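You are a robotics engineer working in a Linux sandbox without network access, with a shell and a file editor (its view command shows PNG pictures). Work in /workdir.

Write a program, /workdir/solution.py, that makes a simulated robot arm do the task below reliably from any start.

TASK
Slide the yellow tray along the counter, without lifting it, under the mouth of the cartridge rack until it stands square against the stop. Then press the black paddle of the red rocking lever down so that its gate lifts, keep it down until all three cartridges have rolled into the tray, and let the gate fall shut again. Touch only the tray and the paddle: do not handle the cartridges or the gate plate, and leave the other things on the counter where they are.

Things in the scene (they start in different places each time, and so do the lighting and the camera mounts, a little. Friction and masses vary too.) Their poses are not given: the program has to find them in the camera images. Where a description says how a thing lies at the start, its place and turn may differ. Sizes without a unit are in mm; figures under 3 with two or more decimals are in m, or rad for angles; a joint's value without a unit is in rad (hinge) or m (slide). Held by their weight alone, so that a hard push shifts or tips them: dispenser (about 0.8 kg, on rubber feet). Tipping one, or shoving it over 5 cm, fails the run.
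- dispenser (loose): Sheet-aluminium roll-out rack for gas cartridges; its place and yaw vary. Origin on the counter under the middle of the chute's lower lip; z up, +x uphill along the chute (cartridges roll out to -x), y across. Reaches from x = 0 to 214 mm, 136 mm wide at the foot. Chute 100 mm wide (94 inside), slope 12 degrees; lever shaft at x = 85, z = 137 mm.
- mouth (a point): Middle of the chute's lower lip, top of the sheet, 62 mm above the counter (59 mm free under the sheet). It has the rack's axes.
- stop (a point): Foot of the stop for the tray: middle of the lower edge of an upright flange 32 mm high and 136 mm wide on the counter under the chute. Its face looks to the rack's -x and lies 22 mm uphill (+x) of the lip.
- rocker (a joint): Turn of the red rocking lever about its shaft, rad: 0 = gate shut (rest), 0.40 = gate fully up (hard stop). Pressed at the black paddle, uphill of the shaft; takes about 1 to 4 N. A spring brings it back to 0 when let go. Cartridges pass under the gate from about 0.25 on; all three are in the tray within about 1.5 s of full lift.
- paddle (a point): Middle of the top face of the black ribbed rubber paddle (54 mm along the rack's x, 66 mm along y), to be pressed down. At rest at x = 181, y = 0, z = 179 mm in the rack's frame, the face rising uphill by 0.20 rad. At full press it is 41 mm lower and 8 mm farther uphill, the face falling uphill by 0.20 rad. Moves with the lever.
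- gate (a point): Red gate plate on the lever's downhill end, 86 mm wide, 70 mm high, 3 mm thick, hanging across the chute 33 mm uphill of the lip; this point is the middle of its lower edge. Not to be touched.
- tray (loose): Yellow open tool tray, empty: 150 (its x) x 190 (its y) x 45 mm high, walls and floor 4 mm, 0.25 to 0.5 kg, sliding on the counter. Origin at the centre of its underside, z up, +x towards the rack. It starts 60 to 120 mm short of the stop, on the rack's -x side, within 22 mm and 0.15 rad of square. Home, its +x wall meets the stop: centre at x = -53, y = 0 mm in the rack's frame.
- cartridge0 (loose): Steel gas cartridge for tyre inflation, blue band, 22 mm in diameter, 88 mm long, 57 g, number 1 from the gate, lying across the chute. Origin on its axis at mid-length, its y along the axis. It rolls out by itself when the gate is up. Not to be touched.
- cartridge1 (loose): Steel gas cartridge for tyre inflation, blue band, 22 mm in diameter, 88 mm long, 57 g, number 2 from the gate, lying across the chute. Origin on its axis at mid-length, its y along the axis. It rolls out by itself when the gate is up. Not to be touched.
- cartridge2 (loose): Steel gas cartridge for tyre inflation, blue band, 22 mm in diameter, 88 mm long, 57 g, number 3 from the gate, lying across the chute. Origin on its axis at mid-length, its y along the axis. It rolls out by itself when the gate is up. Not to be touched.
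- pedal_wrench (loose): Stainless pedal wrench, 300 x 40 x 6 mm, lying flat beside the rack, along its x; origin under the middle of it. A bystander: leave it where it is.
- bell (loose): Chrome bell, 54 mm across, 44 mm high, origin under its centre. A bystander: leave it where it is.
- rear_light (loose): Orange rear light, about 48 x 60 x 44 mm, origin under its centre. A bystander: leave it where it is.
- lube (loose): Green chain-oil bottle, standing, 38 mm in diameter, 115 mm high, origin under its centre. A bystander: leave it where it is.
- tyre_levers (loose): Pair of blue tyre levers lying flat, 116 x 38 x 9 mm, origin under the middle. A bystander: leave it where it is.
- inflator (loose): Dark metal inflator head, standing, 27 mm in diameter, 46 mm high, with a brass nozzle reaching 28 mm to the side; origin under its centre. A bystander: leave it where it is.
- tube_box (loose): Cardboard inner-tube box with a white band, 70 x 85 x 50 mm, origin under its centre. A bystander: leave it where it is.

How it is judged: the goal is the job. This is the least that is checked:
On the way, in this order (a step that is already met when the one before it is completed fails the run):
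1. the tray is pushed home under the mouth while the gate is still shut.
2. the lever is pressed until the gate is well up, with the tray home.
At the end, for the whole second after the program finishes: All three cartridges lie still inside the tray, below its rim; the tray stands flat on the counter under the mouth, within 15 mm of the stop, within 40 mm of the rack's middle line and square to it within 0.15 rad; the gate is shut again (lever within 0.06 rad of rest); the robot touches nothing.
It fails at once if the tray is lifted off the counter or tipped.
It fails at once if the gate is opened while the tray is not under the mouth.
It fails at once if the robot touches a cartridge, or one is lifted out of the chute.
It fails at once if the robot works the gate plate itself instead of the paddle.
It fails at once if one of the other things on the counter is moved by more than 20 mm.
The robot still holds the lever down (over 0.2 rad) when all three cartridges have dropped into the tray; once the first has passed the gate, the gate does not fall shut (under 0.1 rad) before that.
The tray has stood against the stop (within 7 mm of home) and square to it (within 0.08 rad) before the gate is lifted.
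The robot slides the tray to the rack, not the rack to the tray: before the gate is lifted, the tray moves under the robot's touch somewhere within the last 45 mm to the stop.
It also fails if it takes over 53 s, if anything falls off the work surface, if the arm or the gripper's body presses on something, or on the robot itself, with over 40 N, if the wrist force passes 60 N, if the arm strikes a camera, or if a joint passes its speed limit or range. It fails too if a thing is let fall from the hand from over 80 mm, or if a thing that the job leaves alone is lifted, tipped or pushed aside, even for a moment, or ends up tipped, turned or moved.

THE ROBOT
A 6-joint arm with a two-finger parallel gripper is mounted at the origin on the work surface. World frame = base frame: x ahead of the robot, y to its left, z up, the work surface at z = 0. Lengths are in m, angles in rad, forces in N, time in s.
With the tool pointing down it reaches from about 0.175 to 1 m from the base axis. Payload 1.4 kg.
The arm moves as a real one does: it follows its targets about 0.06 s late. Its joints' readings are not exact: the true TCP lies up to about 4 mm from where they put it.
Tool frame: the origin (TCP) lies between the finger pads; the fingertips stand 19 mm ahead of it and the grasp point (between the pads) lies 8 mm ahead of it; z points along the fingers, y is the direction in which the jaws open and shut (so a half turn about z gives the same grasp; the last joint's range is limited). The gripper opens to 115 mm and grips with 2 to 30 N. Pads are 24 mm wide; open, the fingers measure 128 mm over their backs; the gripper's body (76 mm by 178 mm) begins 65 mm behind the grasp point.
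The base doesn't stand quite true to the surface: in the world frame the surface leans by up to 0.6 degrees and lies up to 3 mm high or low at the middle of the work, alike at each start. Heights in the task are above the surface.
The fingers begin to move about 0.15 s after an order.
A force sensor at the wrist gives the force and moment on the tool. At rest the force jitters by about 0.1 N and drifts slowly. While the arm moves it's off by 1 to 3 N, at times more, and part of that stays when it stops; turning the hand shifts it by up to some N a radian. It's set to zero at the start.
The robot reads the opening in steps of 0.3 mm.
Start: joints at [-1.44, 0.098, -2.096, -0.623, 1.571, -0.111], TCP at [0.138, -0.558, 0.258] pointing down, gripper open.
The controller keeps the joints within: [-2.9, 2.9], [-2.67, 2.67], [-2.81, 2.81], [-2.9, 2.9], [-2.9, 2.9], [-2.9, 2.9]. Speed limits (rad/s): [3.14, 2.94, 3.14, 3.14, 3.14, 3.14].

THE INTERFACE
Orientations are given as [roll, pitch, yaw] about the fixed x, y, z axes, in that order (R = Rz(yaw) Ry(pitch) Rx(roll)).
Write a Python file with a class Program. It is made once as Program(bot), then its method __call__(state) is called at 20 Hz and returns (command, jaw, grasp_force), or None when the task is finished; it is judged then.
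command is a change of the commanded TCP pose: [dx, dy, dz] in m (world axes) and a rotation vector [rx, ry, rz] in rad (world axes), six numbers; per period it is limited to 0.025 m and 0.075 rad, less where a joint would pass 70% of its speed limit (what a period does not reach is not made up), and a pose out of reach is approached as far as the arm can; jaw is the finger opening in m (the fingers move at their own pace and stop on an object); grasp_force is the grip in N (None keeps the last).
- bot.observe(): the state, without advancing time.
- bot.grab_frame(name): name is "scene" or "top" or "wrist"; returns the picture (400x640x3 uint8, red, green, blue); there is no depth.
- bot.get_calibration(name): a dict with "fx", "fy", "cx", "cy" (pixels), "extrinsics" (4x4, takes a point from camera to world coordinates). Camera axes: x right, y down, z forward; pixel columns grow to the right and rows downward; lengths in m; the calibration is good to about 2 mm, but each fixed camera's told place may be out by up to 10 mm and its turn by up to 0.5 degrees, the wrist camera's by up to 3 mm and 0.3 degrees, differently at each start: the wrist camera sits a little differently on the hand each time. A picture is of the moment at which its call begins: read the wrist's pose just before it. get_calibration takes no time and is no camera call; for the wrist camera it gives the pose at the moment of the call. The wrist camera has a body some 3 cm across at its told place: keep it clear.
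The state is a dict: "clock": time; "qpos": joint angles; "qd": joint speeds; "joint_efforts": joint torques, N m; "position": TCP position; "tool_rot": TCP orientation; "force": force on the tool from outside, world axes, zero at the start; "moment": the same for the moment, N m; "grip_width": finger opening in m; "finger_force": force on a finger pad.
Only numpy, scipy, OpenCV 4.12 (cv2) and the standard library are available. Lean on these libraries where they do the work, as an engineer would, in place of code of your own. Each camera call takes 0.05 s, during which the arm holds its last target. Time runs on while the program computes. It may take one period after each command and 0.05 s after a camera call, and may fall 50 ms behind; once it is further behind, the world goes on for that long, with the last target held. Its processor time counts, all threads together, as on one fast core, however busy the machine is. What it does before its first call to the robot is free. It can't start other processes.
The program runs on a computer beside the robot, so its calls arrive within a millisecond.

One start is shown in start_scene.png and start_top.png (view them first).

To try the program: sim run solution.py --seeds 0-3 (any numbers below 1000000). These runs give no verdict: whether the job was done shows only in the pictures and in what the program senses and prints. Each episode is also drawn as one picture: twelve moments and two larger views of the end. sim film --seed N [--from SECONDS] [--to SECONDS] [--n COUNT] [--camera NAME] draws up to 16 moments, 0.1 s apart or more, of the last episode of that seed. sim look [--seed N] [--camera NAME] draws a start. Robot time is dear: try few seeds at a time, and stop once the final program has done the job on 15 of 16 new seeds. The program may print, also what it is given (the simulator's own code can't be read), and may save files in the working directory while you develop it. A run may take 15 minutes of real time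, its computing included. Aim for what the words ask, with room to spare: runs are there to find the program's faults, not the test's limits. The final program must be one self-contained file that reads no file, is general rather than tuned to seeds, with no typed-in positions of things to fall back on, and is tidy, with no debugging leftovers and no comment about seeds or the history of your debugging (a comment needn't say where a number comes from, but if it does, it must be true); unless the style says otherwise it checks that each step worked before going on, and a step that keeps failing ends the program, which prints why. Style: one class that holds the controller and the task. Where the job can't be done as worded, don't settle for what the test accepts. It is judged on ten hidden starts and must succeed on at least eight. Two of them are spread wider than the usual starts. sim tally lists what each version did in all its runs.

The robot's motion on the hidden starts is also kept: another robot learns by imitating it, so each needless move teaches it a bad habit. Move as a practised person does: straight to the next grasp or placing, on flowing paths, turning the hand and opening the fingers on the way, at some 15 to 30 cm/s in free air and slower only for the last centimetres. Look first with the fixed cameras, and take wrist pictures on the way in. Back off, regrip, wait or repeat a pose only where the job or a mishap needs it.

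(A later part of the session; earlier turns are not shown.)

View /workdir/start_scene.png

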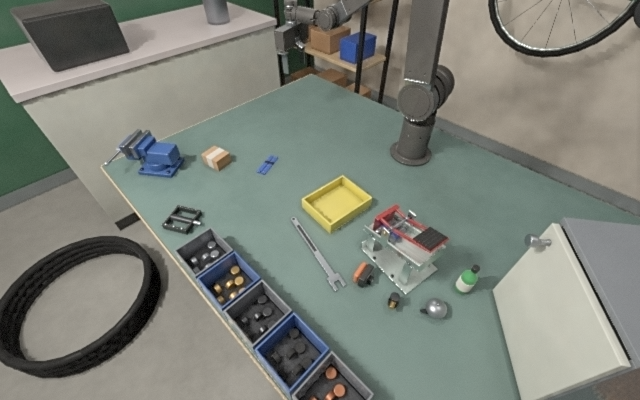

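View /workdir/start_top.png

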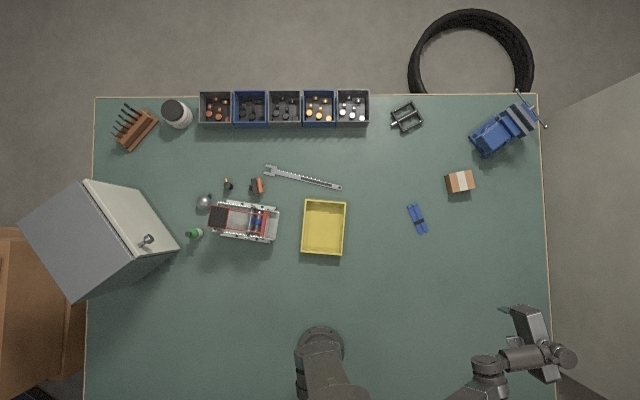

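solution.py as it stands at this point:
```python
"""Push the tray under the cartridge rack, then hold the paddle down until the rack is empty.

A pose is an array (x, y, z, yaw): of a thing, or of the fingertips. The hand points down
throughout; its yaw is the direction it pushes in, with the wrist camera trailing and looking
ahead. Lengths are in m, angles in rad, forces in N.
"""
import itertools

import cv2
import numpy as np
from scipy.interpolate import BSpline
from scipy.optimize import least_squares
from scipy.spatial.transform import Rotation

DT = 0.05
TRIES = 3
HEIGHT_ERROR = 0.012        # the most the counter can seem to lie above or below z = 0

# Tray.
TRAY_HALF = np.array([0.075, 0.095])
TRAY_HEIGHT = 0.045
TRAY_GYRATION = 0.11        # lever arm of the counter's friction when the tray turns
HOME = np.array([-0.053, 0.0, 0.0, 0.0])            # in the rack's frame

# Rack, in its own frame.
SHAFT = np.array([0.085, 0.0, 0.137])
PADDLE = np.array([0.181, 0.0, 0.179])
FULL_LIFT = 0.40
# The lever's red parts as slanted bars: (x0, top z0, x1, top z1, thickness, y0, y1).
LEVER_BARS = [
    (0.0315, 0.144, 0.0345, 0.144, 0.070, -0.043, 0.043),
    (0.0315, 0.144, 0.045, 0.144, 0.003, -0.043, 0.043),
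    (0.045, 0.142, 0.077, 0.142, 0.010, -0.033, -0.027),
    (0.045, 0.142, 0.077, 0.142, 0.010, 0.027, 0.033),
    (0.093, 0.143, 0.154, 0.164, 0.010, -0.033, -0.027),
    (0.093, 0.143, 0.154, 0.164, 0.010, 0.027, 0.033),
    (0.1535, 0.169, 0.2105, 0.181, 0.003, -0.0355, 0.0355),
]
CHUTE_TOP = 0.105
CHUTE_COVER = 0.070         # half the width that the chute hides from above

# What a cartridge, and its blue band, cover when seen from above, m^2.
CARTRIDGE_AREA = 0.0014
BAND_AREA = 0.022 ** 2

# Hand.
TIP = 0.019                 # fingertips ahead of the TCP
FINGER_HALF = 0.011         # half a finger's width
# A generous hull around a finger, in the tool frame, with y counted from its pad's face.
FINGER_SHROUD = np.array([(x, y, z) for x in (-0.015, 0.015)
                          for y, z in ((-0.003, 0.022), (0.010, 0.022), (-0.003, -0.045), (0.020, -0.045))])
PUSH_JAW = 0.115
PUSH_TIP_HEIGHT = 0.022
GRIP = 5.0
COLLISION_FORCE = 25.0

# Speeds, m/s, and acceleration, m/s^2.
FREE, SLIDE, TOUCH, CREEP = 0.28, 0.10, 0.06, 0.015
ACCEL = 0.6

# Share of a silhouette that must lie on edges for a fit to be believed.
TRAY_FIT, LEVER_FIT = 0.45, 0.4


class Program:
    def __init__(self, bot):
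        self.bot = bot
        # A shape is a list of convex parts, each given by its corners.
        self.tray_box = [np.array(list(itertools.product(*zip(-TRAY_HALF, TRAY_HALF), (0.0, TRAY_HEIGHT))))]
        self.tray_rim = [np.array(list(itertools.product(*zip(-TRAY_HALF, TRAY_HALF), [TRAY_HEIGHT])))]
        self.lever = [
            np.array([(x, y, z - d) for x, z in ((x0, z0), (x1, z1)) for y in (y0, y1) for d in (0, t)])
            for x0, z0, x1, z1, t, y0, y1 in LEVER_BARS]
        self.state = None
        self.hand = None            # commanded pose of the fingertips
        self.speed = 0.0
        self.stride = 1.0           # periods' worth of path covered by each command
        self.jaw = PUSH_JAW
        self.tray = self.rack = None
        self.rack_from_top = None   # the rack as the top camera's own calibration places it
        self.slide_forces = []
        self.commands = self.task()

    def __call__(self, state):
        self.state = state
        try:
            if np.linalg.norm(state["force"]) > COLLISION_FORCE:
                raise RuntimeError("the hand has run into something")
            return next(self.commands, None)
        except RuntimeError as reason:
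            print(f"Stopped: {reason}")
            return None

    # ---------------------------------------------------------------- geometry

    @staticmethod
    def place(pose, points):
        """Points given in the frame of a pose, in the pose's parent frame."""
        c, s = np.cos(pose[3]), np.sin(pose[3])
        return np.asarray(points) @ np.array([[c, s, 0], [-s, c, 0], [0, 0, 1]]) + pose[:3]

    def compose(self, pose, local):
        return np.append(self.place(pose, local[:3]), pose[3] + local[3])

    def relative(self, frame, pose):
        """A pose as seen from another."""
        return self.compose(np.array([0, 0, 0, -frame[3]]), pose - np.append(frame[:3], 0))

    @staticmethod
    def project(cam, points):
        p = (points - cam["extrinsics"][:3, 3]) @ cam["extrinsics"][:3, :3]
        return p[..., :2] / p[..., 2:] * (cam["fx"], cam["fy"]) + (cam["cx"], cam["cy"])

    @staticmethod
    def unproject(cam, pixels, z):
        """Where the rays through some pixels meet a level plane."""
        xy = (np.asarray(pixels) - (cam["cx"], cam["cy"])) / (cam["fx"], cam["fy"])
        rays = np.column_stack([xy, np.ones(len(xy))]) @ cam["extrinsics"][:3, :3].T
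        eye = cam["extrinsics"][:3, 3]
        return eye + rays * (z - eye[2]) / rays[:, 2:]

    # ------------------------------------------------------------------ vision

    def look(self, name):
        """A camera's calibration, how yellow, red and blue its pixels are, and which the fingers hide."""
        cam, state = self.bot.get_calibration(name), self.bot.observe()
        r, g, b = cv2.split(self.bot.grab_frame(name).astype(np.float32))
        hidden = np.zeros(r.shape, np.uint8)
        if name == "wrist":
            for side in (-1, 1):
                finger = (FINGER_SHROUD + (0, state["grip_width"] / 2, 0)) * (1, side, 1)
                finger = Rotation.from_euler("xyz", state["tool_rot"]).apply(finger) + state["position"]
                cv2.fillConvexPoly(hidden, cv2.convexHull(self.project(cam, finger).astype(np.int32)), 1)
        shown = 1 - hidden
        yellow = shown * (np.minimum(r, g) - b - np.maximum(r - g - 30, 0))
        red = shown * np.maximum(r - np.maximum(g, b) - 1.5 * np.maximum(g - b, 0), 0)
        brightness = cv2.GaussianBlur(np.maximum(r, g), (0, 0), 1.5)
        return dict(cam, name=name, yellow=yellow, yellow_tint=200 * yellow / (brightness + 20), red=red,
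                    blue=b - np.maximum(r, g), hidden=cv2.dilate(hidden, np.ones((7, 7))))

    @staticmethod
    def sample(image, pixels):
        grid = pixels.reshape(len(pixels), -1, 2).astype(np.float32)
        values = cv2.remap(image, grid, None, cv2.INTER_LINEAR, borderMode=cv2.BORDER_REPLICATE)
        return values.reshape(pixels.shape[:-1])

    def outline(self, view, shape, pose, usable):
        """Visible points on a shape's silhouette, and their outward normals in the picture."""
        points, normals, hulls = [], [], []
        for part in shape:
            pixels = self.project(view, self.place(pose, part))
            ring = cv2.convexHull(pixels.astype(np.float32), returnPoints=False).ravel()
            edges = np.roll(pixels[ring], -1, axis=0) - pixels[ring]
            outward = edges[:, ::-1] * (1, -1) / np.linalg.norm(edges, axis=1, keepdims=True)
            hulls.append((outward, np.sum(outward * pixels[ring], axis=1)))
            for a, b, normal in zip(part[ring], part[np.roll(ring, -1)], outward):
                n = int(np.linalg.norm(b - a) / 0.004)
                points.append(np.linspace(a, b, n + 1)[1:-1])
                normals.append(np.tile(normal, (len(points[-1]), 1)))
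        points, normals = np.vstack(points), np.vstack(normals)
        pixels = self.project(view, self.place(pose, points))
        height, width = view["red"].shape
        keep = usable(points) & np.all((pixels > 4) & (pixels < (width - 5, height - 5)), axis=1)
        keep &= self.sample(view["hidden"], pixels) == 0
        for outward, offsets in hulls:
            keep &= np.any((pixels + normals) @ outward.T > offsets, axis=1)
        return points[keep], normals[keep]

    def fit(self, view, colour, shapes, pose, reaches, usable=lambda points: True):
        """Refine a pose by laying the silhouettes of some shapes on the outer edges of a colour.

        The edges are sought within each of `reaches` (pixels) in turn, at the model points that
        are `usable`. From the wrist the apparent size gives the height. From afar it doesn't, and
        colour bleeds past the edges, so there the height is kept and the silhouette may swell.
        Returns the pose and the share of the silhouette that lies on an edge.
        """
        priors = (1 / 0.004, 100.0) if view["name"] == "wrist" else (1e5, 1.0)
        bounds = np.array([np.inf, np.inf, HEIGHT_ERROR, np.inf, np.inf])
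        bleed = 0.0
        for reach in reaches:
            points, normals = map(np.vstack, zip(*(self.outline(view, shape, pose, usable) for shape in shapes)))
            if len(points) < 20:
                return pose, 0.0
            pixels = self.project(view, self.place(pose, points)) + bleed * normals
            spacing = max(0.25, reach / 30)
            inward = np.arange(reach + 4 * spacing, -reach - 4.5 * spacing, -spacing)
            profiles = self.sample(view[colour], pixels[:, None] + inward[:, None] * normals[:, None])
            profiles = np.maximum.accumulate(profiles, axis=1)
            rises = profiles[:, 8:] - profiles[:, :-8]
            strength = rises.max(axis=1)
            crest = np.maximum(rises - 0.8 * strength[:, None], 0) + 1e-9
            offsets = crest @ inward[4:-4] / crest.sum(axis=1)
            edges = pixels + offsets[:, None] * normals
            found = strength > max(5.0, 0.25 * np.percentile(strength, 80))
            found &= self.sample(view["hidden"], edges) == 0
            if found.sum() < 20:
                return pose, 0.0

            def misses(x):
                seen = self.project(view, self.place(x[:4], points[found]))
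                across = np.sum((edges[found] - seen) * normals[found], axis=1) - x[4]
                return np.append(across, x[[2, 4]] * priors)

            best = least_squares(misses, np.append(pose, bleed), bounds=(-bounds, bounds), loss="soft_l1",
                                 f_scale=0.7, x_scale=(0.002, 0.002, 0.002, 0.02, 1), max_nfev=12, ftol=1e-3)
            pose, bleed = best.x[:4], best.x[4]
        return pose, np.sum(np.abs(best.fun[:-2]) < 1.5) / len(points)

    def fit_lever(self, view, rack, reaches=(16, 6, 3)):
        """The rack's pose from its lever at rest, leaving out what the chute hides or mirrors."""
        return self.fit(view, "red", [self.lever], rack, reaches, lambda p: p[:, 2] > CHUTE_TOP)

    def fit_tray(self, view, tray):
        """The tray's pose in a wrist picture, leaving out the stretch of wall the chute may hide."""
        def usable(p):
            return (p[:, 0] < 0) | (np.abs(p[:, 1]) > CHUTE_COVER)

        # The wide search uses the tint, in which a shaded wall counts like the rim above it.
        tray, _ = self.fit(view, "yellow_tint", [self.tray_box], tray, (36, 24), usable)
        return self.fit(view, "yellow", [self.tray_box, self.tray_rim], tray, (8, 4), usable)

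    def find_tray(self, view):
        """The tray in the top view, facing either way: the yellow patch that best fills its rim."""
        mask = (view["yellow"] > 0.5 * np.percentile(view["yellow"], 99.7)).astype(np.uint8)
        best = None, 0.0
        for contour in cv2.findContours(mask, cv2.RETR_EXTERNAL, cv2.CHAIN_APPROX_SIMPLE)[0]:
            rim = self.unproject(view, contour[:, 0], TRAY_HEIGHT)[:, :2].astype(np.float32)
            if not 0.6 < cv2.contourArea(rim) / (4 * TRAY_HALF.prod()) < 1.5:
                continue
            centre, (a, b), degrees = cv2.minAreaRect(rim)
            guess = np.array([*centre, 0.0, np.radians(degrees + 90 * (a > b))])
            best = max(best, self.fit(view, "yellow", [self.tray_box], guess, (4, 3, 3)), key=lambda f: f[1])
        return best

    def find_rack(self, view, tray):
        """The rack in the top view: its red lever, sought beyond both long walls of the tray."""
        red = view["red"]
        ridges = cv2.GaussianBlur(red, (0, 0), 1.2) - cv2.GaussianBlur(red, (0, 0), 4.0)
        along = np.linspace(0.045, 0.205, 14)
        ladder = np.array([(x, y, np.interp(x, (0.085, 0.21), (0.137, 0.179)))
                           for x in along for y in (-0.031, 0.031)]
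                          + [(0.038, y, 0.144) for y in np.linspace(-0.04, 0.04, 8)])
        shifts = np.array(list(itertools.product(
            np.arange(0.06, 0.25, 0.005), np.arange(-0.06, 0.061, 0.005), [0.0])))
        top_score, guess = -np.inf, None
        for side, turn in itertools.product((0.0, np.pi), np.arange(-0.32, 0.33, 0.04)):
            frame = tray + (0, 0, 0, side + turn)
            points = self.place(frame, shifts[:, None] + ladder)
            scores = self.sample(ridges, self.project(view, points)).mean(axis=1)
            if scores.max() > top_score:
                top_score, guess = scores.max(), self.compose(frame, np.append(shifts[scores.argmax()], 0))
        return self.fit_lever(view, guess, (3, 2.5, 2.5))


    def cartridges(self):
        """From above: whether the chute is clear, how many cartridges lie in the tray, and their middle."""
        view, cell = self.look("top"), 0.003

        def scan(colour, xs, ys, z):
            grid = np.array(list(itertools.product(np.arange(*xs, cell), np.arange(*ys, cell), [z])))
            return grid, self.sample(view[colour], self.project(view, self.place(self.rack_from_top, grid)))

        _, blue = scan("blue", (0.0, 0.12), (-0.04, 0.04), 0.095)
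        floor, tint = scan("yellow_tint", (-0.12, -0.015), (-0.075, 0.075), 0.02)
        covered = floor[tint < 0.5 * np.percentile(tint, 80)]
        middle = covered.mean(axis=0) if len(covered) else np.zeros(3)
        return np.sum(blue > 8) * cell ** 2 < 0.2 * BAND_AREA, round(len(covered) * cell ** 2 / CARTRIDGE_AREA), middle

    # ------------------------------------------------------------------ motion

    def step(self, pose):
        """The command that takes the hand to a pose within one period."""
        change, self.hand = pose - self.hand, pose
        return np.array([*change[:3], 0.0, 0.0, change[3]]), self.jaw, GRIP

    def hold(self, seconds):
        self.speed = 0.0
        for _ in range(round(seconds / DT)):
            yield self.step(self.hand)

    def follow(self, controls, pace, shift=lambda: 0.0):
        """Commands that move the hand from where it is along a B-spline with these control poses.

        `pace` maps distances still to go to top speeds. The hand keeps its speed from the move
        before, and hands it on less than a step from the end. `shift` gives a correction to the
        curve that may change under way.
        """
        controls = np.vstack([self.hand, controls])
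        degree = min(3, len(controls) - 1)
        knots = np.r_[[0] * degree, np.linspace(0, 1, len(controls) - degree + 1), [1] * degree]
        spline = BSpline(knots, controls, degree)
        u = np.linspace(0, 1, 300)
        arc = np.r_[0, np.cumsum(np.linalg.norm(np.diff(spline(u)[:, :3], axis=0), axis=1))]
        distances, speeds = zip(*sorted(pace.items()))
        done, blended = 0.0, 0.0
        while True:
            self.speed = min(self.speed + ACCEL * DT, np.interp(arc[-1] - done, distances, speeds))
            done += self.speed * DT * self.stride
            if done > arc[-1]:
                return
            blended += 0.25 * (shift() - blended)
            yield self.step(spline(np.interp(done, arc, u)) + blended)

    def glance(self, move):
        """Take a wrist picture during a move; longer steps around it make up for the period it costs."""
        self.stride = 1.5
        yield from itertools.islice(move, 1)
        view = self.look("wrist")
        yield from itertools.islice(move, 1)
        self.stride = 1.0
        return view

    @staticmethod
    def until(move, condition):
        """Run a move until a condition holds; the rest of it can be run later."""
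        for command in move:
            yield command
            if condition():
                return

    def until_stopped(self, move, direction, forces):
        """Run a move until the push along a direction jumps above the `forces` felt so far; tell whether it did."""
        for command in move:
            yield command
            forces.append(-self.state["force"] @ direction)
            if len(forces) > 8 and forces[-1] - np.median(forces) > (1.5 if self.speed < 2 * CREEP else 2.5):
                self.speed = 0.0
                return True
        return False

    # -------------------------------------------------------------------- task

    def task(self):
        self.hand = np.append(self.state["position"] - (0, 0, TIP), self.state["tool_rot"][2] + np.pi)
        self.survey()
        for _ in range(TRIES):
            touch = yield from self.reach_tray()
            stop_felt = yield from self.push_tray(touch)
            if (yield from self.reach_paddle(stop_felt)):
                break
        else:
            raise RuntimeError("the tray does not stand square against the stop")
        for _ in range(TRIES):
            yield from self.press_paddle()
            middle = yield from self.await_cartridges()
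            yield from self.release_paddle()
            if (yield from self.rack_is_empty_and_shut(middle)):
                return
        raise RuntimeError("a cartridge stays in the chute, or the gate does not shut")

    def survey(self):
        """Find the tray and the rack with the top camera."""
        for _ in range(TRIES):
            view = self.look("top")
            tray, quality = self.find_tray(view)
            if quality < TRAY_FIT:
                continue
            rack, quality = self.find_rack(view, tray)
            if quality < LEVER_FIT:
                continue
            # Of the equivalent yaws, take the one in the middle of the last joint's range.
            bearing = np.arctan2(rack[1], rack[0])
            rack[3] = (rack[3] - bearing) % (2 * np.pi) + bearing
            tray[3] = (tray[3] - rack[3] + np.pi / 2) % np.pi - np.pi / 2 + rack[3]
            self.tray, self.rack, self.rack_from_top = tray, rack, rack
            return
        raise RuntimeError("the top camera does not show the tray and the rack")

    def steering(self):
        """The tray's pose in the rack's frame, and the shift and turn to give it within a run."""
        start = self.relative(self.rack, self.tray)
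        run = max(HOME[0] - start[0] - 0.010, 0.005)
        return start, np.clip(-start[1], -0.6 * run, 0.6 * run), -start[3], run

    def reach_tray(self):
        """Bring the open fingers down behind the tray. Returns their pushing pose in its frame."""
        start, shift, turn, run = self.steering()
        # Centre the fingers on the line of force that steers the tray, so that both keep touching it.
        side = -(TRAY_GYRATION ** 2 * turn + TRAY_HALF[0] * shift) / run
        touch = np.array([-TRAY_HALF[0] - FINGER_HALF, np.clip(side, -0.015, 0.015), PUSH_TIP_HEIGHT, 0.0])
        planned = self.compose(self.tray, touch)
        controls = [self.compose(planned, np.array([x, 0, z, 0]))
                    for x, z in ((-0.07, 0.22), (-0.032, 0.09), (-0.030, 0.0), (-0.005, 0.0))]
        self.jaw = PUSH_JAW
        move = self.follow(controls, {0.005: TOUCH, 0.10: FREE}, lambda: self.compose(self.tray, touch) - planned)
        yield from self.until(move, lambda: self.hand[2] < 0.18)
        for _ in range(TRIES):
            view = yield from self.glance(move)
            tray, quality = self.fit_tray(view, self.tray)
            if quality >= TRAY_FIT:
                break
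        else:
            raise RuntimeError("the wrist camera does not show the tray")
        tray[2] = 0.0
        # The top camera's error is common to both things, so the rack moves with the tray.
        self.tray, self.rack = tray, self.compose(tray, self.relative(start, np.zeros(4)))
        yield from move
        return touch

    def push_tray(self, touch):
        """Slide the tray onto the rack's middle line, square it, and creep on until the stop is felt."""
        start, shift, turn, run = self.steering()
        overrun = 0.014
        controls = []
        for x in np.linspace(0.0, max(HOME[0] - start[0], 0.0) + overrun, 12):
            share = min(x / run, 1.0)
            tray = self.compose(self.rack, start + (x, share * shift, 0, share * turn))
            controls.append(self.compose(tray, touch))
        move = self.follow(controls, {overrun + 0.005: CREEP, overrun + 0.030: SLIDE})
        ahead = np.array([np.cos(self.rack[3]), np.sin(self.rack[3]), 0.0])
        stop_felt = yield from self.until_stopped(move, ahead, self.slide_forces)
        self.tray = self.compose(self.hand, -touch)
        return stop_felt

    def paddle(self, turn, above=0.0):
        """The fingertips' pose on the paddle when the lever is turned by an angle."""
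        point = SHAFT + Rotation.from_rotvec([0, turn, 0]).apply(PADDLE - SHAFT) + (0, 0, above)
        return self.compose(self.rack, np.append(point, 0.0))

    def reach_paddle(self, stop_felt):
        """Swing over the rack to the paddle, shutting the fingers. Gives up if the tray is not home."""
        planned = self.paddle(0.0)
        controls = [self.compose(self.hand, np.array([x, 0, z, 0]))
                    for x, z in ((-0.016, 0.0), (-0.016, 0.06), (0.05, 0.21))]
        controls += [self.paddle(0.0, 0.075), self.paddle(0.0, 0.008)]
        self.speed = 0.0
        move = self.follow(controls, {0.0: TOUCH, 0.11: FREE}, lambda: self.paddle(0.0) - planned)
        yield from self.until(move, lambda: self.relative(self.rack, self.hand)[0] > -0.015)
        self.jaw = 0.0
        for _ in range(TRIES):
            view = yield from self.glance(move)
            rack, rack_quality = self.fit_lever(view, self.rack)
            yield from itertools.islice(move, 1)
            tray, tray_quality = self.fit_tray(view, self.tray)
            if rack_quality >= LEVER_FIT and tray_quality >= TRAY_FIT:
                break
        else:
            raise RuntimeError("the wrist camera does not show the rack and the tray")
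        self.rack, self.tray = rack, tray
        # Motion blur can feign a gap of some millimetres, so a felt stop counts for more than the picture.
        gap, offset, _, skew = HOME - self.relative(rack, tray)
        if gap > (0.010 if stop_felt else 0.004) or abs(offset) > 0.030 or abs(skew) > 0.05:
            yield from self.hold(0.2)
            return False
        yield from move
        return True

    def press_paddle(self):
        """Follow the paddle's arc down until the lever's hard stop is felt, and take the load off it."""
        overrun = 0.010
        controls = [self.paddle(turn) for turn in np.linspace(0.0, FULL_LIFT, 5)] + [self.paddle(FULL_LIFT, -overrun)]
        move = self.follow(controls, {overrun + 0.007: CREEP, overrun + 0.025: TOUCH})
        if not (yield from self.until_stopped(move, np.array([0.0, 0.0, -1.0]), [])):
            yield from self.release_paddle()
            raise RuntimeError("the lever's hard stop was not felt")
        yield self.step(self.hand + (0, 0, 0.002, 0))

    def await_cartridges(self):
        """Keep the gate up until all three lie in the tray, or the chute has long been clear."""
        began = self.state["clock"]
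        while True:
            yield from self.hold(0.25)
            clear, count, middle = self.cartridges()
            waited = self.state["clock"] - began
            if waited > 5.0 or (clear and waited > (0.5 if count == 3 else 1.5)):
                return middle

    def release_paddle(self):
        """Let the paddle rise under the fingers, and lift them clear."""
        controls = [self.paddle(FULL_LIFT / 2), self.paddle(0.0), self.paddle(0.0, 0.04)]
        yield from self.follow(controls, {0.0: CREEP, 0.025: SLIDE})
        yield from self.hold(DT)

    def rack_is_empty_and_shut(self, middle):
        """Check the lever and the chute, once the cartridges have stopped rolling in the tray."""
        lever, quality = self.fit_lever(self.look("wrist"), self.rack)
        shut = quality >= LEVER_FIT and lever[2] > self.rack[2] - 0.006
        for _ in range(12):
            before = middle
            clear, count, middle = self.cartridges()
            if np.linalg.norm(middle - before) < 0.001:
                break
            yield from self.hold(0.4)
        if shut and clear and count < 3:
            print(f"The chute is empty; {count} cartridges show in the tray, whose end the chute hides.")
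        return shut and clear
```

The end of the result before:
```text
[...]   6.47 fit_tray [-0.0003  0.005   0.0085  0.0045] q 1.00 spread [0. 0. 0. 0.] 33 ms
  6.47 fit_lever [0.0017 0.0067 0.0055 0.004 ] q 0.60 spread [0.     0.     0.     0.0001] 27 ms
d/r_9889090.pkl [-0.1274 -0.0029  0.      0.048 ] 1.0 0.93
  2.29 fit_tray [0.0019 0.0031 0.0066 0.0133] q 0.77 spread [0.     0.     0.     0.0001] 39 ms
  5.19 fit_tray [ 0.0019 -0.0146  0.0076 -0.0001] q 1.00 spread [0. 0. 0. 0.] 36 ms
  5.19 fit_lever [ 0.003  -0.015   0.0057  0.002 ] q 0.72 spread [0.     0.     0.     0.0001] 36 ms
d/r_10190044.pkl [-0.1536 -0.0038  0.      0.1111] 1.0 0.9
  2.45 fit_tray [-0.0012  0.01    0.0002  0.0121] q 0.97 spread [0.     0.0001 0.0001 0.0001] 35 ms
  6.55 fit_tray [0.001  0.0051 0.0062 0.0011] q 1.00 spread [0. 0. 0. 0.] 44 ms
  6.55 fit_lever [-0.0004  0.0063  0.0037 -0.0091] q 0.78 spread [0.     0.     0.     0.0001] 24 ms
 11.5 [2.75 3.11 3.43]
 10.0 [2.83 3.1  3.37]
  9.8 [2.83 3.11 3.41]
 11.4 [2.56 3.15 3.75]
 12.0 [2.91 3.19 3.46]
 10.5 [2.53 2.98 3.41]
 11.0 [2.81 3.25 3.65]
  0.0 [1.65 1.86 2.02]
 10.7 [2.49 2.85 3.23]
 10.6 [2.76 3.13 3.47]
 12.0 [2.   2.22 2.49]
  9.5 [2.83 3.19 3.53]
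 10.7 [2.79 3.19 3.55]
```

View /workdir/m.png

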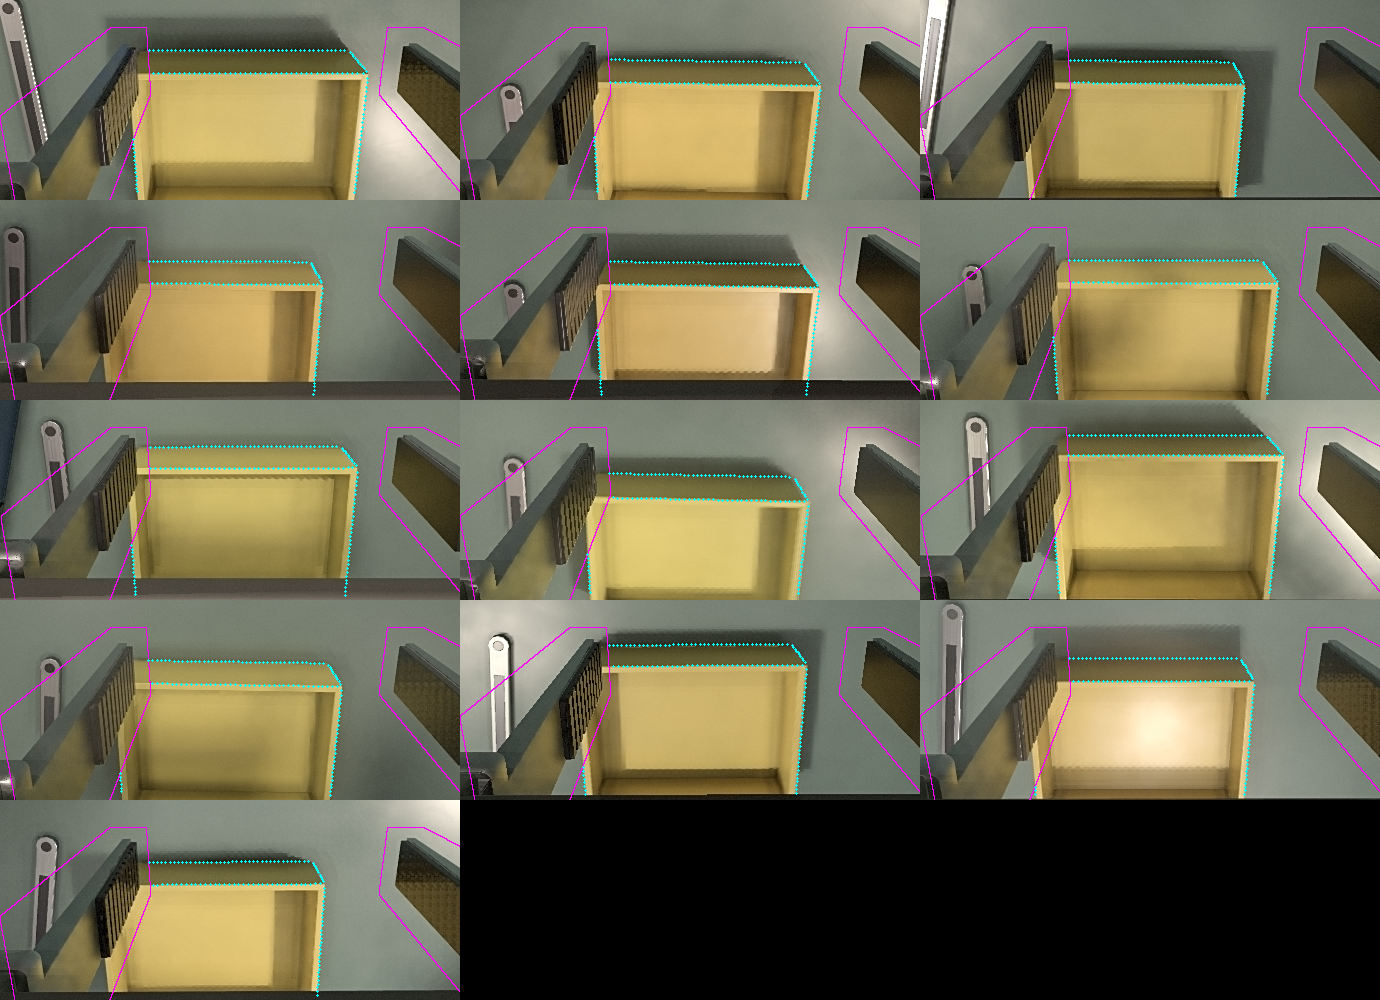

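```bash
cd /workdir; python3 - <<'E'
s=open('solution.py').read()
def rep(a,b):
    global s
    assert s.count(a)==1,a
    s=s.replace(a,b)
rep("CARTRIDGE_AREA = 0.0014","CARTRIDGE_AREA = 0.00145")
rep('''        if shut and clear and count < 3:
            print(f"The chute is empty; {count} cartridges show in the tray, whose end the chute hides.")
''','''        if shut and clear:
            print(f"Gate shut, chute empty, {count} cartridges seen in the part of the tray beyond the lip.")
''')
rep('''        yield from move
        return True
''','''        print(f"Tray home: stop {'felt' if stop_felt else 'not felt'}, gap {gap * 1000:.1f} mm, "
              f"{abs(offset) * 1000:.1f} mm off the middle, {abs(skew):.3f} rad off square.")
        yield from move
        return True
''')
open('solution.py','w').write(s)
E
cat solution.py; awk 'length>120' solution.py
```

```text
"""Push the tray under the cartridge rack, then hold the paddle down until the rack is empty.

A pose is an array (x, y, z, yaw): of a thing, or of the fingertips. The hand points down
throughout; its yaw is the direction it pushes in, with the wrist camera trailing and looking
ahead. Lengths are in m, angles in rad, forces in N.
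"""
import itertools

import cv2
import numpy as np
from scipy.interpolate import BSpline
from scipy.optimize import least_squares
from scipy.spatial.transform import Rotation

DT = 0.05
TRIES = 3
HEIGHT_ERROR = 0.012        # the most the counter can seem to lie above or below z = 0

# Tray.
TRAY_HALF = np.array([0.075, 0.095])
TRAY_HEIGHT = 0.045
TRAY_GYRATION = 0.11        # lever arm of the counter's friction when the tray turns
HOME = np.array([-0.053, 0.0, 0.0, 0.0])            # in the rack's frame

# Rack, in its own frame.
SHAFT = np.array([0.085, 0.0, 0.137])
PADDLE = np.array([0.181, 0.0, 0.179])
FULL_LIFT = 0.40
# The lever's red parts as slanted bars: (x0, top z0, x1, top z1, thickness, y0, y1).
LEVER_BARS = [
    (0.0315, 0.144, 0.0345, 0.144, 0.070, -0.043, 0.043),
    (0.0315, 0.144, 0.045, 0.144, 0.003, -0.043, 0.043),
    (0.045, 0.142, 0.077, 0.142, 0.010, -0.033, -0.027),
    (0.045, 0.142, 0.077, 0.142, 0.010, 0.027, 0.033),
    (0.093, 0.143, 0.154, 0.164, 0.010, -0.033, -0.027),
    (0.093, 0.143, 0.154, 0.164, 0.010, 0.027, 0.033),
    (0.1535, 0.169, 0.2105, 0.181, 0.003, -0.0355, 0.0355),
]
CHUTE_TOP = 0.105
CHUTE_COVER = 0.070         # half the width that the chute hides from above

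# What a cartridge, and its blue band, cover when seen from above, m^2.
CARTRIDGE_AREA = 0.00145
BAND_AREA = 0.022 ** 2

# Hand.
TIP = 0.019                 # fingertips ahead of the TCP
FINGER_HALF = 0.011         # half a finger's width
# A generous hull around a finger, in the tool frame, with y counted from its pad's face.
FINGER_SHROUD = np.array([(x, y, z) for x in (-0.015, 0.015)
                          for y, z in ((-0.003, 0.022), (0.010, 0.022), (-0.003, -0.045), (0.020, -0.045))])
PUSH_JAW = 0.115
PUSH_TIP_HEIGHT = 0.022
GRIP = 5.0
COLLISION_FORCE = 25.0

# Speeds, m/s, and acceleration, m/s^2.
FREE, SLIDE, TOUCH, CREEP = 0.28, 0.10, 0.06, 0.015
ACCEL = 0.6

# Share of a silhouette that must lie on edges for a fit to be believed.
TRAY_FIT, LEVER_FIT = 0.45, 0.4


class Program:
    def __init__(self, bot):
        self.bot = bot
        # A shape is a list of convex parts, each given by its corners.
        self.tray_box = [np.array(list(itertools.product(*zip(-TRAY_HALF, TRAY_HALF), (0.0, TRAY_HEIGHT))))]
        self.tray_rim = [np.array(list(itertools.product(*zip(-TRAY_HALF, TRAY_HALF), [TRAY_HEIGHT])))]
        self.lever = [
            np.array([(x, y, z - d) for x, z in ((x0, z0), (x1, z1)) for y in (y0, y1) for d in (0, t)])
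            for x0, z0, x1, z1, t, y0, y1 in LEVER_BARS]
        self.state = None
        self.hand = None            # commanded pose of the fingertips
        self.speed = 0.0
        self.stride = 1.0           # periods' worth of path covered by each command
        self.jaw = PUSH_JAW
        self.tray = self.rack = None
        self.rack_from_top = None   # the rack as the top camera's own calibration places it
        self.slide_forces = []
        self.commands = self.task()

    def __call__(self, state):
        self.state = state
        try:
            if np.linalg.norm(state["force"]) > COLLISION_FORCE:
                raise RuntimeError("the hand has run into something")
            return next(self.commands, None)
        except RuntimeError as reason:
            print(f"Stopped: {reason}")
            return None

    # ---------------------------------------------------------------- geometry

    @staticmethod
    def place(pose, points):
        """Points given in the frame of a pose, in the pose's parent frame."""
        c, s = np.cos(pose[3]), np.sin(pose[3])
        return np.asarray(points) @ np.array([[c, s, 0], [-s, c, 0], [0, 0, 1]]) + pose[:3]

    def compose(self, pose, local):
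        return np.append(self.place(pose, local[:3]), pose[3] + local[3])

    def relative(self, frame, pose):
        """A pose as seen from another."""
        return self.compose(np.array([0, 0, 0, -frame[3]]), pose - np.append(frame[:3], 0))

    @staticmethod
    def project(cam, points):
        p = (points - cam["extrinsics"][:3, 3]) @ cam["extrinsics"][:3, :3]
        return p[..., :2] / p[..., 2:] * (cam["fx"], cam["fy"]) + (cam["cx"], cam["cy"])

    @staticmethod
    def unproject(cam, pixels, z):
        """Where the rays through some pixels meet a level plane."""
        xy = (np.asarray(pixels) - (cam["cx"], cam["cy"])) / (cam["fx"], cam["fy"])
        rays = np.column_stack([xy, np.ones(len(xy))]) @ cam["extrinsics"][:3, :3].T
        eye = cam["extrinsics"][:3, 3]
        return eye + rays * (z - eye[2]) / rays[:, 2:]

    # ------------------------------------------------------------------ vision

    def look(self, name):
        """A camera's calibration, how yellow, red and blue its pixels are, and which the fingers hide."""
        cam, state = self.bot.get_calibration(name), self.bot.observe()
        r, g, b = cv2.split(self.bot.grab_frame(name).astype(np.float32))
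        hidden = np.zeros(r.shape, np.uint8)
        if name == "wrist":
            for side in (-1, 1):
                finger = (FINGER_SHROUD + (0, state["grip_width"] / 2, 0)) * (1, side, 1)
                finger = Rotation.from_euler("xyz", state["tool_rot"]).apply(finger) + state["position"]
                cv2.fillConvexPoly(hidden, cv2.convexHull(self.project(cam, finger).astype(np.int32)), 1)
        shown = 1 - hidden
        yellow = shown * (np.minimum(r, g) - b - np.maximum(r - g - 30, 0))
        red = shown * np.maximum(r - np.maximum(g, b) - 1.5 * np.maximum(g - b, 0), 0)
        brightness = cv2.GaussianBlur(np.maximum(r, g), (0, 0), 1.5)
        return dict(cam, name=name, yellow=yellow, yellow_tint=200 * yellow / (brightness + 20), red=red,
                    blue=b - np.maximum(r, g), hidden=cv2.dilate(hidden, np.ones((7, 7))))

    @staticmethod
    def sample(image, pixels):
        grid = pixels.reshape(len(pixels), -1, 2).astype(np.float32)
        values = cv2.remap(image, grid, None, cv2.INTER_LINEAR, borderMode=cv2.BORDER_REPLICATE)
        return values.reshape(pixels.shape[:-1])

    def outline(self, view, shape, pose, usable):
        """Visible points on a shape's silhouette, and their outward normals in the picture."""
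        points, normals, hulls = [], [], []
        for part in shape:
            pixels = self.project(view, self.place(pose, part))
            ring = cv2.convexHull(pixels.astype(np.float32), returnPoints=False).ravel()
            edges = np.roll(pixels[ring], -1, axis=0) - pixels[ring]
            outward = edges[:, ::-1] * (1, -1) / np.linalg.norm(edges, axis=1, keepdims=True)
            hulls.append((outward, np.sum(outward * pixels[ring], axis=1)))
            for a, b, normal in zip(part[ring], part[np.roll(ring, -1)], outward):
                n = int(np.linalg.norm(b - a) / 0.004)
                points.append(np.linspace(a, b, n + 1)[1:-1])
                normals.append(np.tile(normal, (len(points[-1]), 1)))
        points, normals = np.vstack(points), np.vstack(normals)
        pixels = self.project(view, self.place(pose, points))
        height, width = view["red"].shape
        keep = usable(points) & np.all((pixels > 4) & (pixels < (width - 5, height - 5)), axis=1)
        keep &= self.sample(view["hidden"], pixels) == 0
        for outward, offsets in hulls:
            keep &= np.any((pixels + normals) @ outward.T > offsets, axis=1)
        return points[keep], normals[keep]

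    def fit(self, view, colour, shapes, pose, reaches, usable=lambda points: True):
        """Refine a pose by laying the silhouettes of some shapes on the outer edges of a colour.

        The edges are sought within each of `reaches` (pixels) in turn, at the model points that
        are `usable`. From the wrist the apparent size gives the height. From afar it doesn't, and
        colour bleeds past the edges, so there the height is kept and the silhouette may swell.
        Returns the pose and the share of the silhouette that lies on an edge.
        """
        priors = (1 / 0.004, 100.0) if view["name"] == "wrist" else (1e5, 1.0)
        bounds = np.array([np.inf, np.inf, HEIGHT_ERROR, np.inf, np.inf])
        bleed = 0.0
        for reach in reaches:
            points, normals = map(np.vstack, zip(*(self.outline(view, shape, pose, usable) for shape in shapes)))
            if len(points) < 20:
                return pose, 0.0
            pixels = self.project(view, self.place(pose, points)) + bleed * normals
            spacing = max(0.25, reach / 30)
            inward = np.arange(reach + 4 * spacing, -reach - 4.5 * spacing, -spacing)
            profiles = self.sample(view[colour], pixels[:, None] + inward[:, None] * normals[:, None])
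            profiles = np.maximum.accumulate(profiles, axis=1)
            rises = profiles[:, 8:] - profiles[:, :-8]
            strength = rises.max(axis=1)
            crest = np.maximum(rises - 0.8 * strength[:, None], 0) + 1e-9
            offsets = crest @ inward[4:-4] / crest.sum(axis=1)
            edges = pixels + offsets[:, None] * normals
            found = strength > max(5.0, 0.25 * np.percentile(strength, 80))
            found &= self.sample(view["hidden"], edges) == 0
            if found.sum() < 20:
                return pose, 0.0

            def misses(x):
                seen = self.project(view, self.place(x[:4], points[found]))
                across = np.sum((edges[found] - seen) * normals[found], axis=1) - x[4]
                return np.append(across, x[[2, 4]] * priors)

            best = least_squares(misses, np.append(pose, bleed), bounds=(-bounds, bounds), loss="soft_l1",
                                 f_scale=0.7, x_scale=(0.002, 0.002, 0.002, 0.02, 1), max_nfev=12, ftol=1e-3)
            pose, bleed = best.x[:4], best.x[4]
        return pose, np.sum(np.abs(best.fun[:-2]) < 1.5) / len(points)

    def fit_lever(self, view, rack, reaches=(16, 6, 3)):
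        """The rack's pose from its lever at rest, leaving out what the chute hides or mirrors."""
        return self.fit(view, "red", [self.lever], rack, reaches, lambda p: p[:, 2] > CHUTE_TOP)

    def fit_tray(self, view, tray):
        """The tray's pose in a wrist picture, leaving out the stretch of wall the chute may hide."""
        def usable(p):
            return (p[:, 0] < 0) | (np.abs(p[:, 1]) > CHUTE_COVER)

        # The wide search uses the tint, in which a shaded wall counts like the rim above it.
        tray, _ = self.fit(view, "yellow_tint", [self.tray_box], tray, (36, 24), usable)
        return self.fit(view, "yellow", [self.tray_box, self.tray_rim], tray, (8, 4), usable)

    def find_tray(self, view):
        """The tray in the top view, facing either way: the yellow patch that best fills its rim."""
        mask = (view["yellow"] > 0.5 * np.percentile(view["yellow"], 99.7)).astype(np.uint8)
        best = None, 0.0
        for contour in cv2.findContours(mask, cv2.RETR_EXTERNAL, cv2.CHAIN_APPROX_SIMPLE)[0]:
            rim = self.unproject(view, contour[:, 0], TRAY_HEIGHT)[:, :2].astype(np.float32)
            if not 0.6 < cv2.contourArea(rim) / (4 * TRAY_HALF.prod()) < 1.5:
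                continue
            centre, (a, b), degrees = cv2.minAreaRect(rim)
            guess = np.array([*centre, 0.0, np.radians(degrees + 90 * (a > b))])
            best = max(best, self.fit(view, "yellow", [self.tray_box], guess, (4, 3, 3)), key=lambda f: f[1])
        return best

    def find_rack(self, view, tray):
        """The rack in the top view: its red lever, sought beyond both long walls of the tray."""
        red = view["red"]
        ridges = cv2.GaussianBlur(red, (0, 0), 1.2) - cv2.GaussianBlur(red, (0, 0), 4.0)
        along = np.linspace(0.045, 0.205, 14)
        ladder = np.array([(x, y, np.interp(x, (0.085, 0.21), (0.137, 0.179)))
                           for x in along for y in (-0.031, 0.031)]
                          + [(0.038, y, 0.144) for y in np.linspace(-0.04, 0.04, 8)])
        shifts = np.array(list(itertools.product(
            np.arange(0.06, 0.25, 0.005), np.arange(-0.06, 0.061, 0.005), [0.0])))
        top_score, guess = -np.inf, None
        for side, turn in itertools.product((0.0, np.pi), np.arange(-0.32, 0.33, 0.04)):
            frame = tray + (0, 0, 0, side + turn)
            points = self.place(frame, shifts[:, None] + ladder)
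            scores = self.sample(ridges, self.project(view, points)).mean(axis=1)
            if scores.max() > top_score:
                top_score, guess = scores.max(), self.compose(frame, np.append(shifts[scores.argmax()], 0))
        return self.fit_lever(view, guess, (3, 2.5, 2.5))


    def cartridges(self):
        """From above: whether the chute is clear, how many cartridges lie in the tray, and their middle."""
        view, cell = self.look("top"), 0.003

        def scan(colour, xs, ys, z):
            grid = np.array(list(itertools.product(np.arange(*xs, cell), np.arange(*ys, cell), [z])))
            return grid, self.sample(view[colour], self.project(view, self.place(self.rack_from_top, grid)))

        _, blue = scan("blue", (0.0, 0.12), (-0.04, 0.04), 0.095)
        floor, tint = scan("yellow_tint", (-0.12, -0.015), (-0.075, 0.075), 0.02)
        covered = floor[tint < 0.5 * np.percentile(tint, 80)]
        middle = covered.mean(axis=0) if len(covered) else np.zeros(3)
        return np.sum(blue > 8) * cell ** 2 < 0.2 * BAND_AREA, round(len(covered) * cell ** 2 / CARTRIDGE_AREA), middle

    # ------------------------------------------------------------------ motion

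    def step(self, pose):
        """The command that takes the hand to a pose within one period."""
        change, self.hand = pose - self.hand, pose
        return np.array([*change[:3], 0.0, 0.0, change[3]]), self.jaw, GRIP

    def hold(self, seconds):
        self.speed = 0.0
        for _ in range(round(seconds / DT)):
            yield self.step(self.hand)

    def follow(self, controls, pace, shift=lambda: 0.0):
        """Commands that move the hand from where it is along a B-spline with these control poses.

        `pace` maps distances still to go to top speeds. The hand keeps its speed from the move
        before, and hands it on less than a step from the end. `shift` gives a correction to the
        curve that may change under way.
        """
        controls = np.vstack([self.hand, controls])
        degree = min(3, len(controls) - 1)
        knots = np.r_[[0] * degree, np.linspace(0, 1, len(controls) - degree + 1), [1] * degree]
        spline = BSpline(knots, controls, degree)
        u = np.linspace(0, 1, 300)
        arc = np.r_[0, np.cumsum(np.linalg.norm(np.diff(spline(u)[:, :3], axis=0), axis=1))]
        distances, speeds = zip(*sorted(pace.items()))
        done, blended = 0.0, 0.0
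        while True:
            self.speed = min(self.speed + ACCEL * DT, np.interp(arc[-1] - done, distances, speeds))
            done += self.speed * DT * self.stride
            if done > arc[-1]:
                return
            blended += 0.25 * (shift() - blended)
            yield self.step(spline(np.interp(done, arc, u)) + blended)

    def glance(self, move):
        """Take a wrist picture during a move; longer steps around it make up for the period it costs."""
        self.stride = 1.5
        yield from itertools.islice(move, 1)
        view = self.look("wrist")
        yield from itertools.islice(move, 1)
        self.stride = 1.0
        return view

    @staticmethod
    def until(move, condition):
        """Run a move until a condition holds; the rest of it can be run later."""
        for command in move:
            yield command
            if condition():
                return

    def until_stopped(self, move, direction, forces):
        """Run a move until the push along a direction jumps above the `forces` felt so far; tell whether it did."""
        for command in move:
            yield command
            forces.append(-self.state["force"] @ direction)
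            if len(forces) > 8 and forces[-1] - np.median(forces) > (1.5 if self.speed < 2 * CREEP else 2.5):
                self.speed = 0.0
                return True
        return False

    # -------------------------------------------------------------------- task

    def task(self):
        self.hand = np.append(self.state["position"] - (0, 0, TIP), self.state["tool_rot"][2] + np.pi)
        self.survey()
        for _ in range(TRIES):
            touch = yield from self.reach_tray()
            stop_felt = yield from self.push_tray(touch)
            if (yield from self.reach_paddle(stop_felt)):
                break
        else:
            raise RuntimeError("the tray does not stand square against the stop")
        for _ in range(TRIES):
            yield from self.press_paddle()
            middle = yield from self.await_cartridges()
            yield from self.release_paddle()
            if (yield from self.rack_is_empty_and_shut(middle)):
                return
        raise RuntimeError("a cartridge stays in the chute, or the gate does not shut")

    def survey(self):
        """Find the tray and the rack with the top camera."""
        for _ in range(TRIES):
            view = self.look("top")
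            tray, quality = self.find_tray(view)
            if quality < TRAY_FIT:
                continue
            rack, quality = self.find_rack(view, tray)
            if quality < LEVER_FIT:
                continue
            # Of the equivalent yaws, take the one in the middle of the last joint's range.
            bearing = np.arctan2(rack[1], rack[0])
            rack[3] = (rack[3] - bearing) % (2 * np.pi) + bearing
            tray[3] = (tray[3] - rack[3] + np.pi / 2) % np.pi - np.pi / 2 + rack[3]
            self.tray, self.rack, self.rack_from_top = tray, rack, rack
            return
        raise RuntimeError("the top camera does not show the tray and the rack")

    def steering(self):
        """The tray's pose in the rack's frame, and the shift and turn to give it within a run."""
        start = self.relative(self.rack, self.tray)
        run = max(HOME[0] - start[0] - 0.010, 0.005)
        return start, np.clip(-start[1], -0.6 * run, 0.6 * run), -start[3], run

    def reach_tray(self):
        """Bring the open fingers down behind the tray. Returns their pushing pose in its frame."""
        start, shift, turn, run = self.steering()
        # Centre the fingers on the line of force that steers the tray, so that both keep touching it.
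        side = -(TRAY_GYRATION ** 2 * turn + TRAY_HALF[0] * shift) / run
        touch = np.array([-TRAY_HALF[0] - FINGER_HALF, np.clip(side, -0.015, 0.015), PUSH_TIP_HEIGHT, 0.0])
        planned = self.compose(self.tray, touch)
        controls = [self.compose(planned, np.array([x, 0, z, 0]))
                    for x, z in ((-0.07, 0.22), (-0.032, 0.09), (-0.030, 0.0), (-0.005, 0.0))]
        self.jaw = PUSH_JAW
        move = self.follow(controls, {0.005: TOUCH, 0.10: FREE}, lambda: self.compose(self.tray, touch) - planned)
        yield from self.until(move, lambda: self.hand[2] < 0.18)
        for _ in range(TRIES):
            view = yield from self.glance(move)
            tray, quality = self.fit_tray(view, self.tray)
            if quality >= TRAY_FIT:
                break
        else:
            raise RuntimeError("the wrist camera does not show the tray")
        tray[2] = 0.0
        # The top camera's error is common to both things, so the rack moves with the tray.
        self.tray, self.rack = tray, self.compose(tray, self.relative(start, np.zeros(4)))
        yield from move
        return touch

    def push_tray(self, touch):
        """Slide the tray onto the rack's middle line, square it, and creep on until the stop is felt."""
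        start, shift, turn, run = self.steering()
        overrun = 0.014
        controls = []
        for x in np.linspace(0.0, max(HOME[0] - start[0], 0.0) + overrun, 12):
            share = min(x / run, 1.0)
            tray = self.compose(self.rack, start + (x, share * shift, 0, share * turn))
            controls.append(self.compose(tray, touch))
        move = self.follow(controls, {overrun + 0.005: CREEP, overrun + 0.030: SLIDE})
        ahead = np.array([np.cos(self.rack[3]), np.sin(self.rack[3]), 0.0])
        stop_felt = yield from self.until_stopped(move, ahead, self.slide_forces)
        self.tray = self.compose(self.hand, -touch)
        return stop_felt

    def paddle(self, turn, above=0.0):
        """The fingertips' pose on the paddle when the lever is turned by an angle."""
        point = SHAFT + Rotation.from_rotvec([0, turn, 0]).apply(PADDLE - SHAFT) + (0, 0, above)
        return self.compose(self.rack, np.append(point, 0.0))

    def reach_paddle(self, stop_felt):
        """Swing over the rack to the paddle, shutting the fingers. Gives up if the tray is not home."""
        planned = self.paddle(0.0)
        controls = [self.compose(self.hand, np.array([x, 0, z, 0]))
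                    for x, z in ((-0.016, 0.0), (-0.016, 0.06), (0.05, 0.21))]
        controls += [self.paddle(0.0, 0.075), self.paddle(0.0, 0.008)]
        self.speed = 0.0
        move = self.follow(controls, {0.0: TOUCH, 0.11: FREE}, lambda: self.paddle(0.0) - planned)
        yield from self.until(move, lambda: self.relative(self.rack, self.hand)[0] > -0.015)
        self.jaw = 0.0
        for _ in range(TRIES):
            view = yield from self.glance(move)
            rack, rack_quality = self.fit_lever(view, self.rack)
            yield from itertools.islice(move, 1)
            tray, tray_quality = self.fit_tray(view, self.tray)
            if rack_quality >= LEVER_FIT and tray_quality >= TRAY_FIT:
                break
        else:
            raise RuntimeError("the wrist camera does not show the rack and the tray")
        self.rack, self.tray = rack, tray
        # Motion blur can feign a gap of some millimetres, so a felt stop counts for more than the picture.
        gap, offset, _, skew = HOME - self.relative(rack, tray)
        if gap > (0.010 if stop_felt else 0.004) or abs(offset) > 0.030 or abs(skew) > 0.05:
            yield from self.hold(0.2)
            return False
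        print(f"Tray home: stop {'felt' if stop_felt else 'not felt'}, gap {gap * 1000:.1f} mm, "
              f"{abs(offset) * 1000:.1f} mm off the middle, {abs(skew):.3f} rad off square.")
        yield from move
        return True

    def press_paddle(self):
        """Follow the paddle's arc down until the lever's hard stop is felt, and take the load off it."""
        overrun = 0.010
        controls = [self.paddle(turn) for turn in np.linspace(0.0, FULL_LIFT, 5)] + [self.paddle(FULL_LIFT, -overrun)]
        move = self.follow(controls, {overrun + 0.007: CREEP, overrun + 0.025: TOUCH})
        if not (yield from self.until_stopped(move, np.array([0.0, 0.0, -1.0]), [])):
            yield from self.release_paddle()
            raise RuntimeError("the lever's hard stop was not felt")
        yield self.step(self.hand + (0, 0, 0.002, 0))

    def await_cartridges(self):
        """Keep the gate up until all three lie in the tray, or the chute has long been clear."""
        began = self.state["clock"]
        while True:
            yield from self.hold(0.25)
            clear, count, middle = self.cartridges()
            waited = self.state["clock"] - began
            if waited > 5.0 or (clear and waited > (0.5 if count == 3 else 1.5)):
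                return middle

    def release_paddle(self):
        """Let the paddle rise under the fingers, and lift them clear."""
        controls = [self.paddle(FULL_LIFT / 2), self.paddle(0.0), self.paddle(0.0, 0.04)]
        yield from self.follow(controls, {0.0: CREEP, 0.025: SLIDE})
        yield from self.hold(DT)

    def rack_is_empty_and_shut(self, middle):
        """Check the lever and the chute, once the cartridges have stopped rolling in the tray."""
        lever, quality = self.fit_lever(self.look("wrist"), self.rack)
        shut = quality >= LEVER_FIT and lever[2] > self.rack[2] - 0.006
        for _ in range(12):
            before = middle
            clear, count, middle = self.cartridges()
            if np.linalg.norm(middle - before) < 0.001:
                break
            yield from self.hold(0.4)
        if shut and clear:
            print(f"Gate shut, chute empty, {count} cartridges seen in the part of the tray beyond the lip.")
        return shut and clear
```

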